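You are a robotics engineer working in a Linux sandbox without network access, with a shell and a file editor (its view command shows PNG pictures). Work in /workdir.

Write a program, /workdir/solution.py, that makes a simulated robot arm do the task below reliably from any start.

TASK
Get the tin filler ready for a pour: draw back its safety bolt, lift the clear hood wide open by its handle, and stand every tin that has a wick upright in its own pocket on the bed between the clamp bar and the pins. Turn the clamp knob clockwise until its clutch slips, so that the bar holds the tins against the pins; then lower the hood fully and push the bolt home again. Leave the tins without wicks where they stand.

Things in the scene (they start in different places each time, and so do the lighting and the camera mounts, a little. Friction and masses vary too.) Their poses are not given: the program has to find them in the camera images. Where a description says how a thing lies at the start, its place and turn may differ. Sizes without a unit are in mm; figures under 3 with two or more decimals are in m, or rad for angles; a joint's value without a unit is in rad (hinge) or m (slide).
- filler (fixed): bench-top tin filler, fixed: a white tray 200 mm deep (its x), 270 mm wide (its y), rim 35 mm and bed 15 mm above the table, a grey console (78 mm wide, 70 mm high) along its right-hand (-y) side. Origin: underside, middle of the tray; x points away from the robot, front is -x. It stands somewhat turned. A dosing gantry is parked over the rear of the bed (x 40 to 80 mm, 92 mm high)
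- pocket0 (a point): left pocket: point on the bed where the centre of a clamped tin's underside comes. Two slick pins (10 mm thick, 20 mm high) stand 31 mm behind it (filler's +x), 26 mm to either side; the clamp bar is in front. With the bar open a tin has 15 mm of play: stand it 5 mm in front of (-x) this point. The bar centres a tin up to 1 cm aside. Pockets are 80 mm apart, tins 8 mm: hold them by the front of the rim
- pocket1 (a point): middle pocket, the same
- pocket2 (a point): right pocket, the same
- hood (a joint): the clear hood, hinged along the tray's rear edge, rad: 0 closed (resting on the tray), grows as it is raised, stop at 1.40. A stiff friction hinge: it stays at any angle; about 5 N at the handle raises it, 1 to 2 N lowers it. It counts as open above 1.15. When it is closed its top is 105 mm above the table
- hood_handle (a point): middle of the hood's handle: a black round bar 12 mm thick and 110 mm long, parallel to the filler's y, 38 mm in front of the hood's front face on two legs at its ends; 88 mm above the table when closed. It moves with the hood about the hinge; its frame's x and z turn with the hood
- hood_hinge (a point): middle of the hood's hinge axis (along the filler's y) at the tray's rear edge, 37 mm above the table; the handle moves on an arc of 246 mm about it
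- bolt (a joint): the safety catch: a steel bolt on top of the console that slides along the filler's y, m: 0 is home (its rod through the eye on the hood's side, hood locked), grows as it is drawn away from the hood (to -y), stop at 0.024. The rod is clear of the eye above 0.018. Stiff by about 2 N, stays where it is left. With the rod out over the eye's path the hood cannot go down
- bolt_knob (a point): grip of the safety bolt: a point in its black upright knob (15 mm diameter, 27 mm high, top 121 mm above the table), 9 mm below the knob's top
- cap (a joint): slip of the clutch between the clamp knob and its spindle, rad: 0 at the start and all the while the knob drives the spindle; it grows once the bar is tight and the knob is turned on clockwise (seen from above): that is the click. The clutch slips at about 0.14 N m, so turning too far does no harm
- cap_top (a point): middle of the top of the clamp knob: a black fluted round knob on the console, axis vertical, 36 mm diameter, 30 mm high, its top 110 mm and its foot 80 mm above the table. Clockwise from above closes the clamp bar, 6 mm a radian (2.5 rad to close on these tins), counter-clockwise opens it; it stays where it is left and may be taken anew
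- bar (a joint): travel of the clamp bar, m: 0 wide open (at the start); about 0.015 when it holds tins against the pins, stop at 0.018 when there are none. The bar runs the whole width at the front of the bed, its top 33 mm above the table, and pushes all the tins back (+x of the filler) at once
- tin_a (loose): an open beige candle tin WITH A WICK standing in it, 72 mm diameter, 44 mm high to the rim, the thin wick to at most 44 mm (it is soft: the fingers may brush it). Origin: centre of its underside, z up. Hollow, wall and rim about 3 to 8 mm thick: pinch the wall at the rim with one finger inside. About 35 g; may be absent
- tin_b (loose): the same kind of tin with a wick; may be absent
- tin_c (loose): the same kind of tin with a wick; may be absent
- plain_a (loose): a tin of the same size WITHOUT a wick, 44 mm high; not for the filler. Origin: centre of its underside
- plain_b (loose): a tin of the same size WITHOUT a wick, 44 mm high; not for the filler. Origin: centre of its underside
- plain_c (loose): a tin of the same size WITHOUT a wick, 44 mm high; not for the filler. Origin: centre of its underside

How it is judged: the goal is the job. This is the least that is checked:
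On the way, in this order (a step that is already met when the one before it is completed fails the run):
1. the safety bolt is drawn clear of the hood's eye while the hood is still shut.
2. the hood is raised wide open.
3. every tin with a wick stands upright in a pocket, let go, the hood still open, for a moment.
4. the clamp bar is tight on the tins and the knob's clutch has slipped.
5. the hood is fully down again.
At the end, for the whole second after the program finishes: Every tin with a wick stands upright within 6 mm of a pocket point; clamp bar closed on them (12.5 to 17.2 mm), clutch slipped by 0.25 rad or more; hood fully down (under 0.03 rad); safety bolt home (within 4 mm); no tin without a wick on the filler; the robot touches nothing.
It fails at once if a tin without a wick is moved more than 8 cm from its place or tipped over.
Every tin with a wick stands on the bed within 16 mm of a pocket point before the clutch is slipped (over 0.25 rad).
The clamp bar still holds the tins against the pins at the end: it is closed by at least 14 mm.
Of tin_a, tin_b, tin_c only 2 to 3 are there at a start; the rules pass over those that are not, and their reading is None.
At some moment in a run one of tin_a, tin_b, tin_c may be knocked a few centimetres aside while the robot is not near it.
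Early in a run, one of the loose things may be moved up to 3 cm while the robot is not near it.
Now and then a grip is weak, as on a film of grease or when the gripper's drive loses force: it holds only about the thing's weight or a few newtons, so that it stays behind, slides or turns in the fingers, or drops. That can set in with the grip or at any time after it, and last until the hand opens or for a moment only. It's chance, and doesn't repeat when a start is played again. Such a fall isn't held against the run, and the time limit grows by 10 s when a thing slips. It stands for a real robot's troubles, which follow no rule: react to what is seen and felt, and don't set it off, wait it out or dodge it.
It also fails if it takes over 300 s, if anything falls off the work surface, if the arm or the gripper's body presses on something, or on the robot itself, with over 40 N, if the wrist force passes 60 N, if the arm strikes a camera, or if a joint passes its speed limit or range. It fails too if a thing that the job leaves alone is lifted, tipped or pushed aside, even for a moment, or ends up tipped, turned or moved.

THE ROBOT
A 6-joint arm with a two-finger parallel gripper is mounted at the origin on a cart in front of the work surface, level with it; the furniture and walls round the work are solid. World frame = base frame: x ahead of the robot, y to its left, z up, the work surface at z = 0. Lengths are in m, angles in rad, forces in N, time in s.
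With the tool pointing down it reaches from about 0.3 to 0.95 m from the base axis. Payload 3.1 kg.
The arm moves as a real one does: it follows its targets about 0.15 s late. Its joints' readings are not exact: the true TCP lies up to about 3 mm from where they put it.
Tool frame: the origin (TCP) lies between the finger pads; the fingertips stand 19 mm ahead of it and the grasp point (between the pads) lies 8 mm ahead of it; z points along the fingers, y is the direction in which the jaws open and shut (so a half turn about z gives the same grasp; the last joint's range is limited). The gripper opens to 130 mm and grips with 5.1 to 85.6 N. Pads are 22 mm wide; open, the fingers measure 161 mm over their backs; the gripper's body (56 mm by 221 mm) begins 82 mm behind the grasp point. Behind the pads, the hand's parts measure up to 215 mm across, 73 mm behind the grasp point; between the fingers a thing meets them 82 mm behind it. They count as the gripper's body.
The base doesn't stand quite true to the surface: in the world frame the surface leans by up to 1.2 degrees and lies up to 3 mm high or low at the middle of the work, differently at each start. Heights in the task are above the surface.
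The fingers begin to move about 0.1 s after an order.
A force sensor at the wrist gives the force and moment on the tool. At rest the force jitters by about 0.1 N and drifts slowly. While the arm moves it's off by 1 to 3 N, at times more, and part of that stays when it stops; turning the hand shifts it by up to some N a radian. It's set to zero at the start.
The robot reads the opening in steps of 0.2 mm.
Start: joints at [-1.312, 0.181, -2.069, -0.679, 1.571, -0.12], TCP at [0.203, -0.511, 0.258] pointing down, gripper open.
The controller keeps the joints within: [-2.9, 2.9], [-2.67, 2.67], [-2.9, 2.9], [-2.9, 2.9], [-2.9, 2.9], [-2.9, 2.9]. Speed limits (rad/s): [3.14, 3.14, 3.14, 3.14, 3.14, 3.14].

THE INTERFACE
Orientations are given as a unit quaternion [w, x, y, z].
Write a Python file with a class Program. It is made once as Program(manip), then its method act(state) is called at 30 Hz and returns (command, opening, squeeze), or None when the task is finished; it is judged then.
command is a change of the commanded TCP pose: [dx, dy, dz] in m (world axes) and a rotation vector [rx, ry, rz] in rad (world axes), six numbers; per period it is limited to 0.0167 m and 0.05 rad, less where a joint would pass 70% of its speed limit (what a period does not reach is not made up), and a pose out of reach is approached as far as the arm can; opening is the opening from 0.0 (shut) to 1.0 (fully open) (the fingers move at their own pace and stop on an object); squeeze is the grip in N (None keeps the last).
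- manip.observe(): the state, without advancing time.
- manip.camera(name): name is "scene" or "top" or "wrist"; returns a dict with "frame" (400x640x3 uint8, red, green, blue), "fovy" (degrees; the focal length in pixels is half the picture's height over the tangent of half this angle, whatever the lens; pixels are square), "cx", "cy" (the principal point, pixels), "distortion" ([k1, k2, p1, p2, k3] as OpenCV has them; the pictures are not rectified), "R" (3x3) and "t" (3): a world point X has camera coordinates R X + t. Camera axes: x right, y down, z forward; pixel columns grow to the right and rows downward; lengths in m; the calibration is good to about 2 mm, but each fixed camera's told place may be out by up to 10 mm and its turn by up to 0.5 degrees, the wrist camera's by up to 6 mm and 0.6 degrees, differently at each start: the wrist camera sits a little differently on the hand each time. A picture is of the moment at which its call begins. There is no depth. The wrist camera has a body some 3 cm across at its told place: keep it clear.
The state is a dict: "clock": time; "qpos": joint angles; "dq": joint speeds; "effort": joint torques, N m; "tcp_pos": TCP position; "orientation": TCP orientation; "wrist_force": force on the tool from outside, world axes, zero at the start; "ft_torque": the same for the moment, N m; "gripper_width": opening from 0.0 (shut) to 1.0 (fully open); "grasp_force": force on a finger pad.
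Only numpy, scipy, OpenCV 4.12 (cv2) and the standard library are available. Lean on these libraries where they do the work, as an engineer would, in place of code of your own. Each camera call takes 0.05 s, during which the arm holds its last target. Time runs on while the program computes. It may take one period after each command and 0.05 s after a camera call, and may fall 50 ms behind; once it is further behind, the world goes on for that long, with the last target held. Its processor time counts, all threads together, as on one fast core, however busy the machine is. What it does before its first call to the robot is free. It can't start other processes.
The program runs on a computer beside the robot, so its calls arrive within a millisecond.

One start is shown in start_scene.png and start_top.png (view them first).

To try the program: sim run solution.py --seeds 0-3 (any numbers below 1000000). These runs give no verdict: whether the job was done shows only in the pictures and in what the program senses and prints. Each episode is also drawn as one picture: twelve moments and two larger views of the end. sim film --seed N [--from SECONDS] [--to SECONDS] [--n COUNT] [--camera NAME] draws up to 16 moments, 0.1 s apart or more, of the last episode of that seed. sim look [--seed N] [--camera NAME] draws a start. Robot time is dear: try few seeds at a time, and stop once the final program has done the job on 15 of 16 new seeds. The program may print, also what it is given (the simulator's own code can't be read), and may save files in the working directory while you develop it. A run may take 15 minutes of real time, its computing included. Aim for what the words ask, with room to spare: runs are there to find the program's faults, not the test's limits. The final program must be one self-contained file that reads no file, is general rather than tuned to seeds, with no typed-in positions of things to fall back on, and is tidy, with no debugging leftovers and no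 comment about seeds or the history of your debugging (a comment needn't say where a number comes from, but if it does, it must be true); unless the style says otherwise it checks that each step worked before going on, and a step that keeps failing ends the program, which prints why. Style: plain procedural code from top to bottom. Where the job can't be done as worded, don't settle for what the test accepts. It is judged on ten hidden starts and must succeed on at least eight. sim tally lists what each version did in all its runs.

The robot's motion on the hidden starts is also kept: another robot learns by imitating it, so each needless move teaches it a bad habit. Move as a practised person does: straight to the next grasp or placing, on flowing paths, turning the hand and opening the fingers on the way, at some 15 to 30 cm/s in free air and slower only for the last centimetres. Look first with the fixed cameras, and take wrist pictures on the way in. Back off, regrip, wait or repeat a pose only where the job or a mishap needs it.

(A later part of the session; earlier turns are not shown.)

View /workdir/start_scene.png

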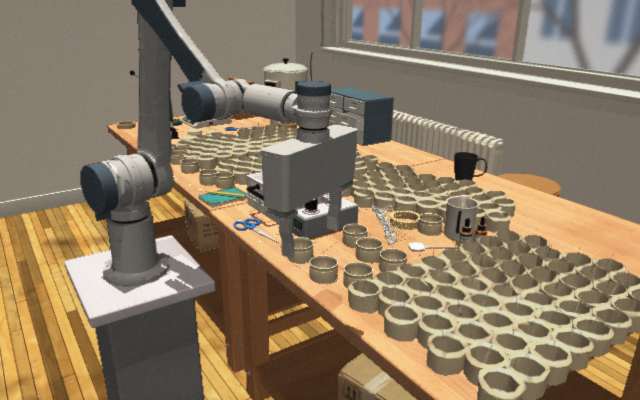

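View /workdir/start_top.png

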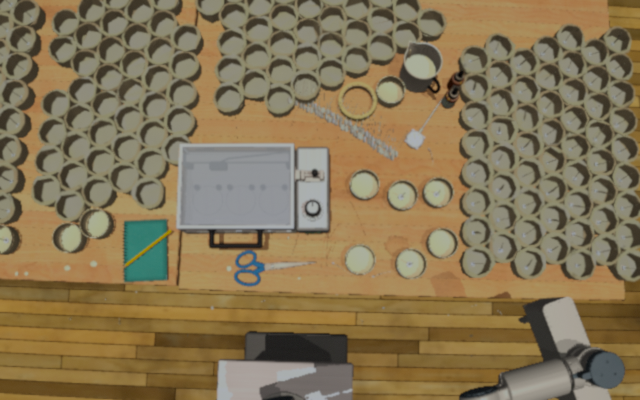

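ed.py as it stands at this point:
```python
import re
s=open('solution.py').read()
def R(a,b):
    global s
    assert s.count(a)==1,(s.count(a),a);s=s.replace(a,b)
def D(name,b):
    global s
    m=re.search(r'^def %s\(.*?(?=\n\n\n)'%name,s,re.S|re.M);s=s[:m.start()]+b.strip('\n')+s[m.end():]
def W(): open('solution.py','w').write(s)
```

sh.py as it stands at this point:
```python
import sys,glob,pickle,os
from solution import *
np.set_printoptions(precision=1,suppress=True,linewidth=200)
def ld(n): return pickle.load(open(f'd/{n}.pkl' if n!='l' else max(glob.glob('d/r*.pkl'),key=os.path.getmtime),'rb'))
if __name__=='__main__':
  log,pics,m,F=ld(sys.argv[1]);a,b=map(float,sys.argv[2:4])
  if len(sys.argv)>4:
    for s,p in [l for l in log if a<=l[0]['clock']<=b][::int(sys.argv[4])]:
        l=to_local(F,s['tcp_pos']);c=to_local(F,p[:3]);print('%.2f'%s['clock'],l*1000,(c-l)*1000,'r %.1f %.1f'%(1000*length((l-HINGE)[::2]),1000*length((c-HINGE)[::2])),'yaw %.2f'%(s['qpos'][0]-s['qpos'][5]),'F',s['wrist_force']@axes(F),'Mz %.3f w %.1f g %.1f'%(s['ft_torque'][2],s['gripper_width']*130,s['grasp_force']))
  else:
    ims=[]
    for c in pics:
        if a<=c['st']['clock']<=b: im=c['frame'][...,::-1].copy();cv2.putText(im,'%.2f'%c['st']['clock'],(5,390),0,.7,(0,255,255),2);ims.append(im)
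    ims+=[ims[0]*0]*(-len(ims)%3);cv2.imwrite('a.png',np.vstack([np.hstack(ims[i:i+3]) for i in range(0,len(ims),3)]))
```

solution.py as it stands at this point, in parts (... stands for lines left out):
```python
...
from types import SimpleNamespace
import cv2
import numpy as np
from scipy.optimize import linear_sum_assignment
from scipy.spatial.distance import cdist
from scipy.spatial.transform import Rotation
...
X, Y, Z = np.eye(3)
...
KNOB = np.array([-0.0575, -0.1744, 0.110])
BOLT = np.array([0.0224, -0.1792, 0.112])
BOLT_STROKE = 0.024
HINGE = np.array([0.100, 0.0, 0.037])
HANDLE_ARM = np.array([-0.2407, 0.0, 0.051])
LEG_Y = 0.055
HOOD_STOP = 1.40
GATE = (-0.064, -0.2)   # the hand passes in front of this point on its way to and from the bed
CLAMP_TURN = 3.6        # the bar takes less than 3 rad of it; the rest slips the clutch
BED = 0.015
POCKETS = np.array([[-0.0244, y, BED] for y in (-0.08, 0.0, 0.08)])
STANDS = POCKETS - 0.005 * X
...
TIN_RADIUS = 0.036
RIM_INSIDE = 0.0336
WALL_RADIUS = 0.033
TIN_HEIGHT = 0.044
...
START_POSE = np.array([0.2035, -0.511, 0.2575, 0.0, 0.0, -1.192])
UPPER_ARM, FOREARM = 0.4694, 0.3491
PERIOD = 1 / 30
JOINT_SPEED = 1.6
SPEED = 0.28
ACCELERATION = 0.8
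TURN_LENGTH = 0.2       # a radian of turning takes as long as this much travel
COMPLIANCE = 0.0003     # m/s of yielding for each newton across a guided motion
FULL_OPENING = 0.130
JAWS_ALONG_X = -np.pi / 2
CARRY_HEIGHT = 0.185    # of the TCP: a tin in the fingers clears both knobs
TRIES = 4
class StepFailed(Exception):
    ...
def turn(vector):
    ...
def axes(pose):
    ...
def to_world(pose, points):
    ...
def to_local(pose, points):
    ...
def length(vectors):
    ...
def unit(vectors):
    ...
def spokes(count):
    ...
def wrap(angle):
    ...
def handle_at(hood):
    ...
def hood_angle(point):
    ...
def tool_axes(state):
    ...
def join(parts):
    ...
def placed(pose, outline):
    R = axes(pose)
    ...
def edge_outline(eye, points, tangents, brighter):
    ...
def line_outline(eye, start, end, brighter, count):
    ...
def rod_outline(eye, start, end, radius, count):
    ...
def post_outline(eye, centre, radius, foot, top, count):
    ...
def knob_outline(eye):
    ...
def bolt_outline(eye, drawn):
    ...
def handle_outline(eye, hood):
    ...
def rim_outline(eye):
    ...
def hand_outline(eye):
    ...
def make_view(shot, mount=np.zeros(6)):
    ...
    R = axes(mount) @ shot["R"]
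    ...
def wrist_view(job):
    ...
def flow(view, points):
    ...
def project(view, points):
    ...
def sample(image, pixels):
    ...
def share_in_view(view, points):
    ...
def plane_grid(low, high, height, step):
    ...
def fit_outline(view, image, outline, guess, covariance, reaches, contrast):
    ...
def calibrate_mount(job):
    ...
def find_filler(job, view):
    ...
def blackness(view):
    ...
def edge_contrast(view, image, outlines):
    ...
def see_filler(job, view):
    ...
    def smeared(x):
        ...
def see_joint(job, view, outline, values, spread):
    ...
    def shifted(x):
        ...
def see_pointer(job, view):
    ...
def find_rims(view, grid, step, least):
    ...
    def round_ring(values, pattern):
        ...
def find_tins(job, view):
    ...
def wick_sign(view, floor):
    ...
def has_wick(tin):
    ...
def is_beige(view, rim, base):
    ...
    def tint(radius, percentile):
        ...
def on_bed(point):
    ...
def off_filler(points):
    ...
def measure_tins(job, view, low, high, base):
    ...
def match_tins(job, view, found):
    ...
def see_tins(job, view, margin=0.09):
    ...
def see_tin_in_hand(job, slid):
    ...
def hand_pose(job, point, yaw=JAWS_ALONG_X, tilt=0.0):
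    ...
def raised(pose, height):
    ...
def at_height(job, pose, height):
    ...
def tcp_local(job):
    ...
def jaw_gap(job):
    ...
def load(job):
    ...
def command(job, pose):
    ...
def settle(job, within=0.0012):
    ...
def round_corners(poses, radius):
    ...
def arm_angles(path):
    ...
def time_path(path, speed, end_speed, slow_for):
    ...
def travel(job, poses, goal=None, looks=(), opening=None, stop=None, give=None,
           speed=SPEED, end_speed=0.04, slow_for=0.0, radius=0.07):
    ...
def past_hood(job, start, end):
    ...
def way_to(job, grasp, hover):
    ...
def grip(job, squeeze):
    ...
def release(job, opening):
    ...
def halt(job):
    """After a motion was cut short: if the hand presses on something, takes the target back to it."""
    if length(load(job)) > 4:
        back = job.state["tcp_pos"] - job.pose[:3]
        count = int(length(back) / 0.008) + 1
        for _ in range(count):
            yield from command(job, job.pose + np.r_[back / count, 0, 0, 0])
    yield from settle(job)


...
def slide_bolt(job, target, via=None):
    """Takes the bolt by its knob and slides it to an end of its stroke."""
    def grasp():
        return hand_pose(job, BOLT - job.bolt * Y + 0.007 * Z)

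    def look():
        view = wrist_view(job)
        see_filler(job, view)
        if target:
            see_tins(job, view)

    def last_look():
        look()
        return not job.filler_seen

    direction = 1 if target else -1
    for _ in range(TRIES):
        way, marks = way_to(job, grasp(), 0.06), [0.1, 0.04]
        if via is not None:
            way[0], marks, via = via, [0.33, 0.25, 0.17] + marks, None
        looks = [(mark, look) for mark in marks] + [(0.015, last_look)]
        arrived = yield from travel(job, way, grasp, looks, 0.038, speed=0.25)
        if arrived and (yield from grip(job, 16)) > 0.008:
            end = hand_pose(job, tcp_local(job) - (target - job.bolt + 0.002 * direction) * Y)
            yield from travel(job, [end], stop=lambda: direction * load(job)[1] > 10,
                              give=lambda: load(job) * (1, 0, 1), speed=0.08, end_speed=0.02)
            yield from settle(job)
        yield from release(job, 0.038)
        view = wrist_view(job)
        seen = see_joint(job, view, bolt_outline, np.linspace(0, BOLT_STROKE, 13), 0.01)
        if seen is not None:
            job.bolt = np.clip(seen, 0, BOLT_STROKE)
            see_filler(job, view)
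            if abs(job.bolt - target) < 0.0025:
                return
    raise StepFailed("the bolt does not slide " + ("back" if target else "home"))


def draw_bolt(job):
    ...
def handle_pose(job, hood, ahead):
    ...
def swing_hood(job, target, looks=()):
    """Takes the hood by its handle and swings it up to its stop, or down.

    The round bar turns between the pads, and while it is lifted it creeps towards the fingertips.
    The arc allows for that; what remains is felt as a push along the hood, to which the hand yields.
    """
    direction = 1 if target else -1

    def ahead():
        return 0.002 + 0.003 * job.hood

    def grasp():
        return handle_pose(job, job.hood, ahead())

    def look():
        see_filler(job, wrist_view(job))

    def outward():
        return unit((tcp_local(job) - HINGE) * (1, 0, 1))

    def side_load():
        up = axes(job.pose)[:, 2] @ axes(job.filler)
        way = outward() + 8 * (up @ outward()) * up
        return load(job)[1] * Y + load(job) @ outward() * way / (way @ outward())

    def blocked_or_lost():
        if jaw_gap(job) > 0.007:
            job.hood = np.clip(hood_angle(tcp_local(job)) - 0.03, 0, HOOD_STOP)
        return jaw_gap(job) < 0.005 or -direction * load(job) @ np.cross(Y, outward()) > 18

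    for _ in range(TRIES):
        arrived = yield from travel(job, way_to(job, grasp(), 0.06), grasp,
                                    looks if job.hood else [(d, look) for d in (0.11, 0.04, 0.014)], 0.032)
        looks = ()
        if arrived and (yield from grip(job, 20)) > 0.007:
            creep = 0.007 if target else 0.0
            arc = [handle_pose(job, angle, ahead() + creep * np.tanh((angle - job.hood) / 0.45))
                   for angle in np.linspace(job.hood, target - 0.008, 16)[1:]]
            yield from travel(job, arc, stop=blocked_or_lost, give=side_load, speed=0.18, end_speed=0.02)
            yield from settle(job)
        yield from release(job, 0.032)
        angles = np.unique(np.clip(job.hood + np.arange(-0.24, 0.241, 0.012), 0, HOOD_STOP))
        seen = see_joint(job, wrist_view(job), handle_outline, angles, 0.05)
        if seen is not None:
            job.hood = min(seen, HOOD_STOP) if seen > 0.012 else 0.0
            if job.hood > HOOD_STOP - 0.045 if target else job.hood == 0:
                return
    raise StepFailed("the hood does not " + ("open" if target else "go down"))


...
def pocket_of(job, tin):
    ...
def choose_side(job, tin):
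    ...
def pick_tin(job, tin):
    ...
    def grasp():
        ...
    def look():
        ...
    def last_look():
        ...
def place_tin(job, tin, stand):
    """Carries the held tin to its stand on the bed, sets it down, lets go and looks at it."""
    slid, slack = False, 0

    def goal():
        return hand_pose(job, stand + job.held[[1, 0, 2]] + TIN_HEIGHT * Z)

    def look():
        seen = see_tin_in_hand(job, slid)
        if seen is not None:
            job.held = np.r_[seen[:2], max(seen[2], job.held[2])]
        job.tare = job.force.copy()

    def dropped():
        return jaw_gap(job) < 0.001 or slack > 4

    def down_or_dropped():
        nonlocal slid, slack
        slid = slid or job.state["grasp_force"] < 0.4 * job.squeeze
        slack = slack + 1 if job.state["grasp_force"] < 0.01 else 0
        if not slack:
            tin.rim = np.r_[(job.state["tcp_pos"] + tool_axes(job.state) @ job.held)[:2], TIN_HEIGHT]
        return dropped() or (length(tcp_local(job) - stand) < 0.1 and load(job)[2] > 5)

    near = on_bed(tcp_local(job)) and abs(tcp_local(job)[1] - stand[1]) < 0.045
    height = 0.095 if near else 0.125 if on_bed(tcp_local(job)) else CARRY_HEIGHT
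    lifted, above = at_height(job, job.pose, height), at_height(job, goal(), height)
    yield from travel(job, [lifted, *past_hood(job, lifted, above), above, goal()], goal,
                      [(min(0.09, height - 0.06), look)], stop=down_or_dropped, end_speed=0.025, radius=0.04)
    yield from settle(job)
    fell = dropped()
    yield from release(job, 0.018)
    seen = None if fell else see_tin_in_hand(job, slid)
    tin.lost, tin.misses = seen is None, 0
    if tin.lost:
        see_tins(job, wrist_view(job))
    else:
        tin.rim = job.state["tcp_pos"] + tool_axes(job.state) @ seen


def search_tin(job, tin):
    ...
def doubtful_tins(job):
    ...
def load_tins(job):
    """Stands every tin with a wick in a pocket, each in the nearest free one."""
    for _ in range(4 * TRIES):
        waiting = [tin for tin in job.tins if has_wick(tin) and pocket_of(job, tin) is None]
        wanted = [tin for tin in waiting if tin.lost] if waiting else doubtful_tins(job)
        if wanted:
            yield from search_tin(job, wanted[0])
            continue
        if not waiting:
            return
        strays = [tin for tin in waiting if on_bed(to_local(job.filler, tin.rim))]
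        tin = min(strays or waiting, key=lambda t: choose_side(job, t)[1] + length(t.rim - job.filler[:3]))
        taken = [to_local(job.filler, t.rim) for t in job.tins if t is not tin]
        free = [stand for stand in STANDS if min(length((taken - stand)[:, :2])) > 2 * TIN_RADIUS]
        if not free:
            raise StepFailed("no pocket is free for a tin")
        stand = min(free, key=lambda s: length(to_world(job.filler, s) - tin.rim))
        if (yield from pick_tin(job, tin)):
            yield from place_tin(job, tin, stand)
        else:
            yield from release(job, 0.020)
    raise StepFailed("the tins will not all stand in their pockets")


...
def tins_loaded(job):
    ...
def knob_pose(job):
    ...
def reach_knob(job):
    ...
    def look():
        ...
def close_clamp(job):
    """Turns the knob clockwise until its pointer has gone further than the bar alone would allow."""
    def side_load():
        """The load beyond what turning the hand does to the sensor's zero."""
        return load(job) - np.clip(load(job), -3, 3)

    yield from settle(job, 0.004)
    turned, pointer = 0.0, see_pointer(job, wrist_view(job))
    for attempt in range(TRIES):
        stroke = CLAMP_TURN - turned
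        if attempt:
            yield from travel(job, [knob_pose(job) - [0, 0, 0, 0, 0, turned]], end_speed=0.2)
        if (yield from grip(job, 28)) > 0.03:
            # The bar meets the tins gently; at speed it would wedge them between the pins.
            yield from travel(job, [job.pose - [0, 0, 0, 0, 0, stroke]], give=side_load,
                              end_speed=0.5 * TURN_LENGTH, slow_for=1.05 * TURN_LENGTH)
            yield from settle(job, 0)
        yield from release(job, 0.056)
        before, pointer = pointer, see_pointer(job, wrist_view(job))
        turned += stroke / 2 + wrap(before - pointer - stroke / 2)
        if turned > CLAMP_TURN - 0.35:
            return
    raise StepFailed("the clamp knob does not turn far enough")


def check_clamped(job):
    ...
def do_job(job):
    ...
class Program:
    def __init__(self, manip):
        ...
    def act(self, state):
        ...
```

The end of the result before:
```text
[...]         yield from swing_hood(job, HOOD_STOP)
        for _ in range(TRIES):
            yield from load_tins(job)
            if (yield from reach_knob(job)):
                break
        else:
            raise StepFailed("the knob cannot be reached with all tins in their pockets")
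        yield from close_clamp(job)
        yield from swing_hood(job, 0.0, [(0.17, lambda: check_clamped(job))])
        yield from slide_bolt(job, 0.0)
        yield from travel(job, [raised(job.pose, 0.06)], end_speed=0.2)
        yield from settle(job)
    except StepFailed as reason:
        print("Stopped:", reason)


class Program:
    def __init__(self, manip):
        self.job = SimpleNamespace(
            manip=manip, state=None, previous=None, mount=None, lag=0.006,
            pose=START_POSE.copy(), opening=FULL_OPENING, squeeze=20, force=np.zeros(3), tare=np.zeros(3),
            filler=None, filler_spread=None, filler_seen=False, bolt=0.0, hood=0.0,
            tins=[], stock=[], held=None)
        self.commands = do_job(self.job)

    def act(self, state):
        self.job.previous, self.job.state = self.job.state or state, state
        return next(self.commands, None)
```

```bash
cd /workdir; python3 - <<'E'
from ed import *
R('''acceleration."""
    steps''','''acceleration."""
    if len(path) < 3:
        return path
    steps''')
R("BOLT_STROKE = 0.024\n","BOLT_STROKE = 0.024\nBOLT_TAIL = np.array([0.0224, -0.225])     # the drawn rod's end overhangs the table\n")
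R("""    yield from travel(job, [lifted, *past_hood(job, lifted, above), above, goal()], goal,
""","""    overlap = TIN_RADIUS + 0.004 - length(to_local(job.filler, tin.rim)[:2] - BOLT_TAIL)
    way = [lifted]
    if overlap > 0:
        sidestep = np.r_[-1.3 * overlap * axes(job.filler)[:, 1], 0, 0, 0]
        way = [raised(job.pose, 0.012) + sidestep, lifted + sidestep]
    yield from travel(job, [*way, *past_hood(job, way[-1], above), above, goal()], goal,
""")
R("room = min(room, off_filler(finger).min())","room = min(room, off_filler(finger).min(), length(finger[:, :2] - BOLT_TAIL).min() - 0.01)")
R("""    out = length(path[:, :2]) - 0.006 + 0.2256 * np.sin(pitch) - 0.19 * np.cos(pitch)
    up = path[:, 2] - 0.2408 + 0.2256 * np.cos(pitch) + 0.19 * np.sin(pitch)
""","""    out = np.sqrt(length(path[:, :2]) ** 2 - ARM_ASIDE ** 2) + HAND * np.sin(pitch) - WRIST * np.cos(pitch)
    up = path[:, 2] - SHOULDER_HEIGHT + HAND * np.cos(pitch) + WRIST * np.sin(pitch)
""")
R("UPPER_ARM, FOREARM = 0.4694, 0.3491","SHOULDER_HEIGHT, ARM_ASIDE = 0.2408, 0.0659\nUPPER_ARM, FOREARM, WRIST, HAND = 0.4694, 0.3491, 0.19, 0.2256")
R("""        if tin.signs and not tin.lost:
            return
    if tin.seen > 0:
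        raise StepFailed("a tin has fallen over or cannot be found")
    job.tins = [t for t in job.tins if t is not tin]""","""        if tin.signs and not tin.lost:
            return
        if tin.seen < 0 and tin.misses > 1:     # a false mark in the top picture
            job.tins = [t for t in job.tins if t is not tin]
            return
    raise StepFailed("a tin has fallen over or cannot be found")""")
R("at speed it would wedge them between the pins.","at speed it would drive them deeper between the pins.")
W()
open('lose.py','w').write('''
_hp=handle_pose;_D={}
def handle_pose(job,hood,ahead):
    if job.opening==0 and 'done' not in _D:
        _D['on']=1;ahead+=.03*np.clip((hood-(.0 if job.mount[0]<0 else .35))/.2,0,1)
    return _hp(job,hood,ahead)
def _fault(job,r):
    if 'on' in _D and 'done' not in _D:
        if job.opening>0: _D['done']=1
        else: return r[0],r[1],5.1
    return r
''')
E
python3 sh.py r22010997 14.6 22; ./go 28 lose.py; grep -h 'see_joint\|False\|< grip' $(ls -t d/r*.txt | head -1) | head -9
```

View /workdir/a.png

```text
seed 28: ran (59.1 s, 0.07 s of it while the program computed)
  peaks : {'wrist_N': 14.48, 'joint_speed': 0.54}
    r22427584 bolt 0.3 hood 0.000 grips 10 cut 2 | [-32.   -5.8  59.2]4.21 0.09 0.08 0.08 [-27.9  81.7  58.1]5.64 [-31.  -86.6  57.6]5.25
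      onset [2.73] weak [(7, 11), (7, 12), (7, 13), (7, 14), (7, 15), (7, 16), (7, 17), (7, 19), (7, 21), (7, 23), (7, 25), (7, 27), (7, 29)] plain [-108. -306.] [ -73.  -500.5] [  17.9 -400.4]
seed 28 drawn, picture: /workdir/pics/film_60_28.png
1 run
3.80 < grip 0.014477680625862863 tcp [  22.7 -179.7  119.5] F [ 1.4 -0.5 -1.3]
4.83  fit see_joint [24.1 -0.2  0.   0.1] 0.93
7.17 < grip 0.011626016260162603 tcp [-140.7   -0.6   90.5] F [-2.  -0.6  2.1]
8.37 < travel False tcp [-96.    0.4 209.6] F [-0.   0.1  0. ]
8.83  fit see_joint [297.2  -0.2   0.3   0.2] 0.95
10.18 < grip 0.011626016260162603 tcp [-114.5   -0.2  159.9] F [-1.1 -0.8  1.9]
12.75  fit see_joint [1378.4   -0.2   -1.3   -1.1] 1.0
15.72 < grip 0.005264611136677404 tcp [  22.5 -299.    44.9] F [-0.5 -0.3  1.1]
21.47 < grip 0.005045252339315846 tcp [-182.  -396.2   43.3] F [-0.7 -0.2  1.8]
```

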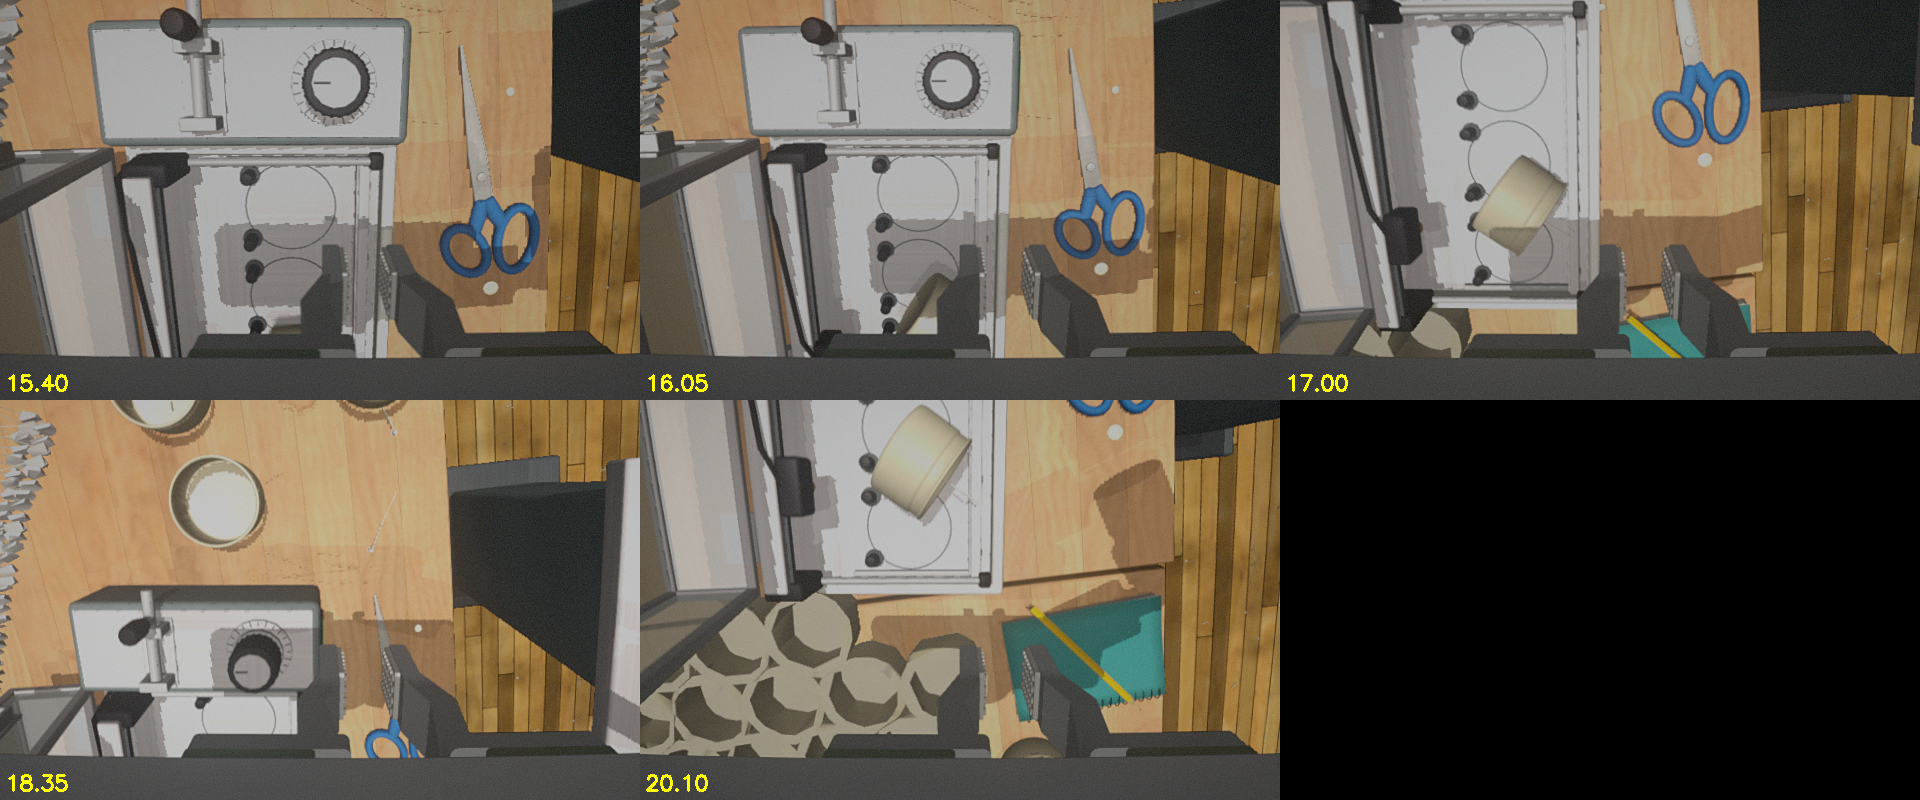

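```bash
cd /workdir; python3 - <<'E'
from ed import *
R("""                return
    raise StepFailed("the bolt""","""                return
        print("The bolt is not yet at the end of its stroke.")
    raise StepFailed("the bolt""")
R("""                return
    raise StepFailed("the hood""","""                return
        print("The hood is not yet at the end of its swing.")
    raise StepFailed("the hood""")
R("""            return
    raise StepFailed("the clamp knob""","""            return
        print("The knob has not yet turned far enough.")
    raise StepFailed("the clamp knob""")
R("    fell = dropped()\n","""    fell = dropped()
    if fell:
        print("A tin has slipped out of the fingers.")
""")
R("""        else:
            yield from release(job, 0.020)""","""        else:
            print("A tin was not where it had been seen.")
            yield from release(job, 0.020)""")
R("""                break
        else:""","""                break
            print("Turned back from the knob: a tin has left its pocket or the way is blocked.")
        else:""")
R("""        yield from settle(job)
    except""","""        yield from settle(job)
        print(f"Done: {sum(map(has_wick, job.tins))} of {len(job.tins)} tins have a wick and are clamped.")
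    except""")
W()
E
sim run solution.py --seeds 100-107 | sed 's/(forces smoothed.*limit)//' | grep -v printed:
```

```text
seed 100: ran (42.22 s)
  peaks : {'wrist_N': 12.9, 'joint_speed': 0.51}
    Done: 2 of 5 tins have a wick and are clamped.
seed 101: ran (48.27 s)
  peaks : {'wrist_N': 13.94, 'joint_speed': 0.55}
    Done: 3 of 6 tins have a wick and are clamped.
seed 102: ran (42.32 s)
  peaks : {'wrist_N': 16.9, 'joint_speed': 0.52}
    Done: 2 of 5 tins have a wick and are clamped.
seed 103: ran (49.4 s)
  peaks : {'wrist_N': 16.19, 'joint_speed': 0.52}
    Turned back from the knob: a tin has left its pocket or the way is blocked.
    Done: 2 of 5 tins have a wick and are clamped.
seed 104: ran (49.13 s)
  peaks : {'wrist_N': 12.51, 'joint_speed': 0.55}
    Done: 3 of 6 tins have a wick and are clamped.
seed 105: ran (47.73 s)
  peaks : {'wrist_N': 11.63, 'joint_speed': 0.54}
    Done: 3 of 6 tins have a wick and are clamped.
seed 106: ran (42.55 s)
  peaks : {'wrist_N': 13.71, 'joint_speed': 0.51}
    Done: 2 of 5 tins have a wick and are clamped.
seed 107: ran (45.5 s)
  peaks : {'wrist_N': 10.89, 'joint_speed': 0.52}
    A tin has slipped out of the fingers.
    Done: 2 of 5 tins have a wick and are clamped.
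seed 100 drawn, picture: /workdir/pics/film_68_100.png
seed 101 drawn, picture: /workdir/pics/film_68_101.png
seed 102 drawn, picture: /workdir/pics/film_68_102.png
seed 103 drawn, picture: /workdir/pics/film_68_103.png
seed 104 drawn, picture: /workdir/pics/film_68_104.png
seed 105 drawn, picture: /workdir/pics/film_68_105.png
seed 106 drawn, picture: /workdir/pics/film_68_106.png
seed 107 drawn, picture: /workdir/pics/film_68_107.png
8 run
```

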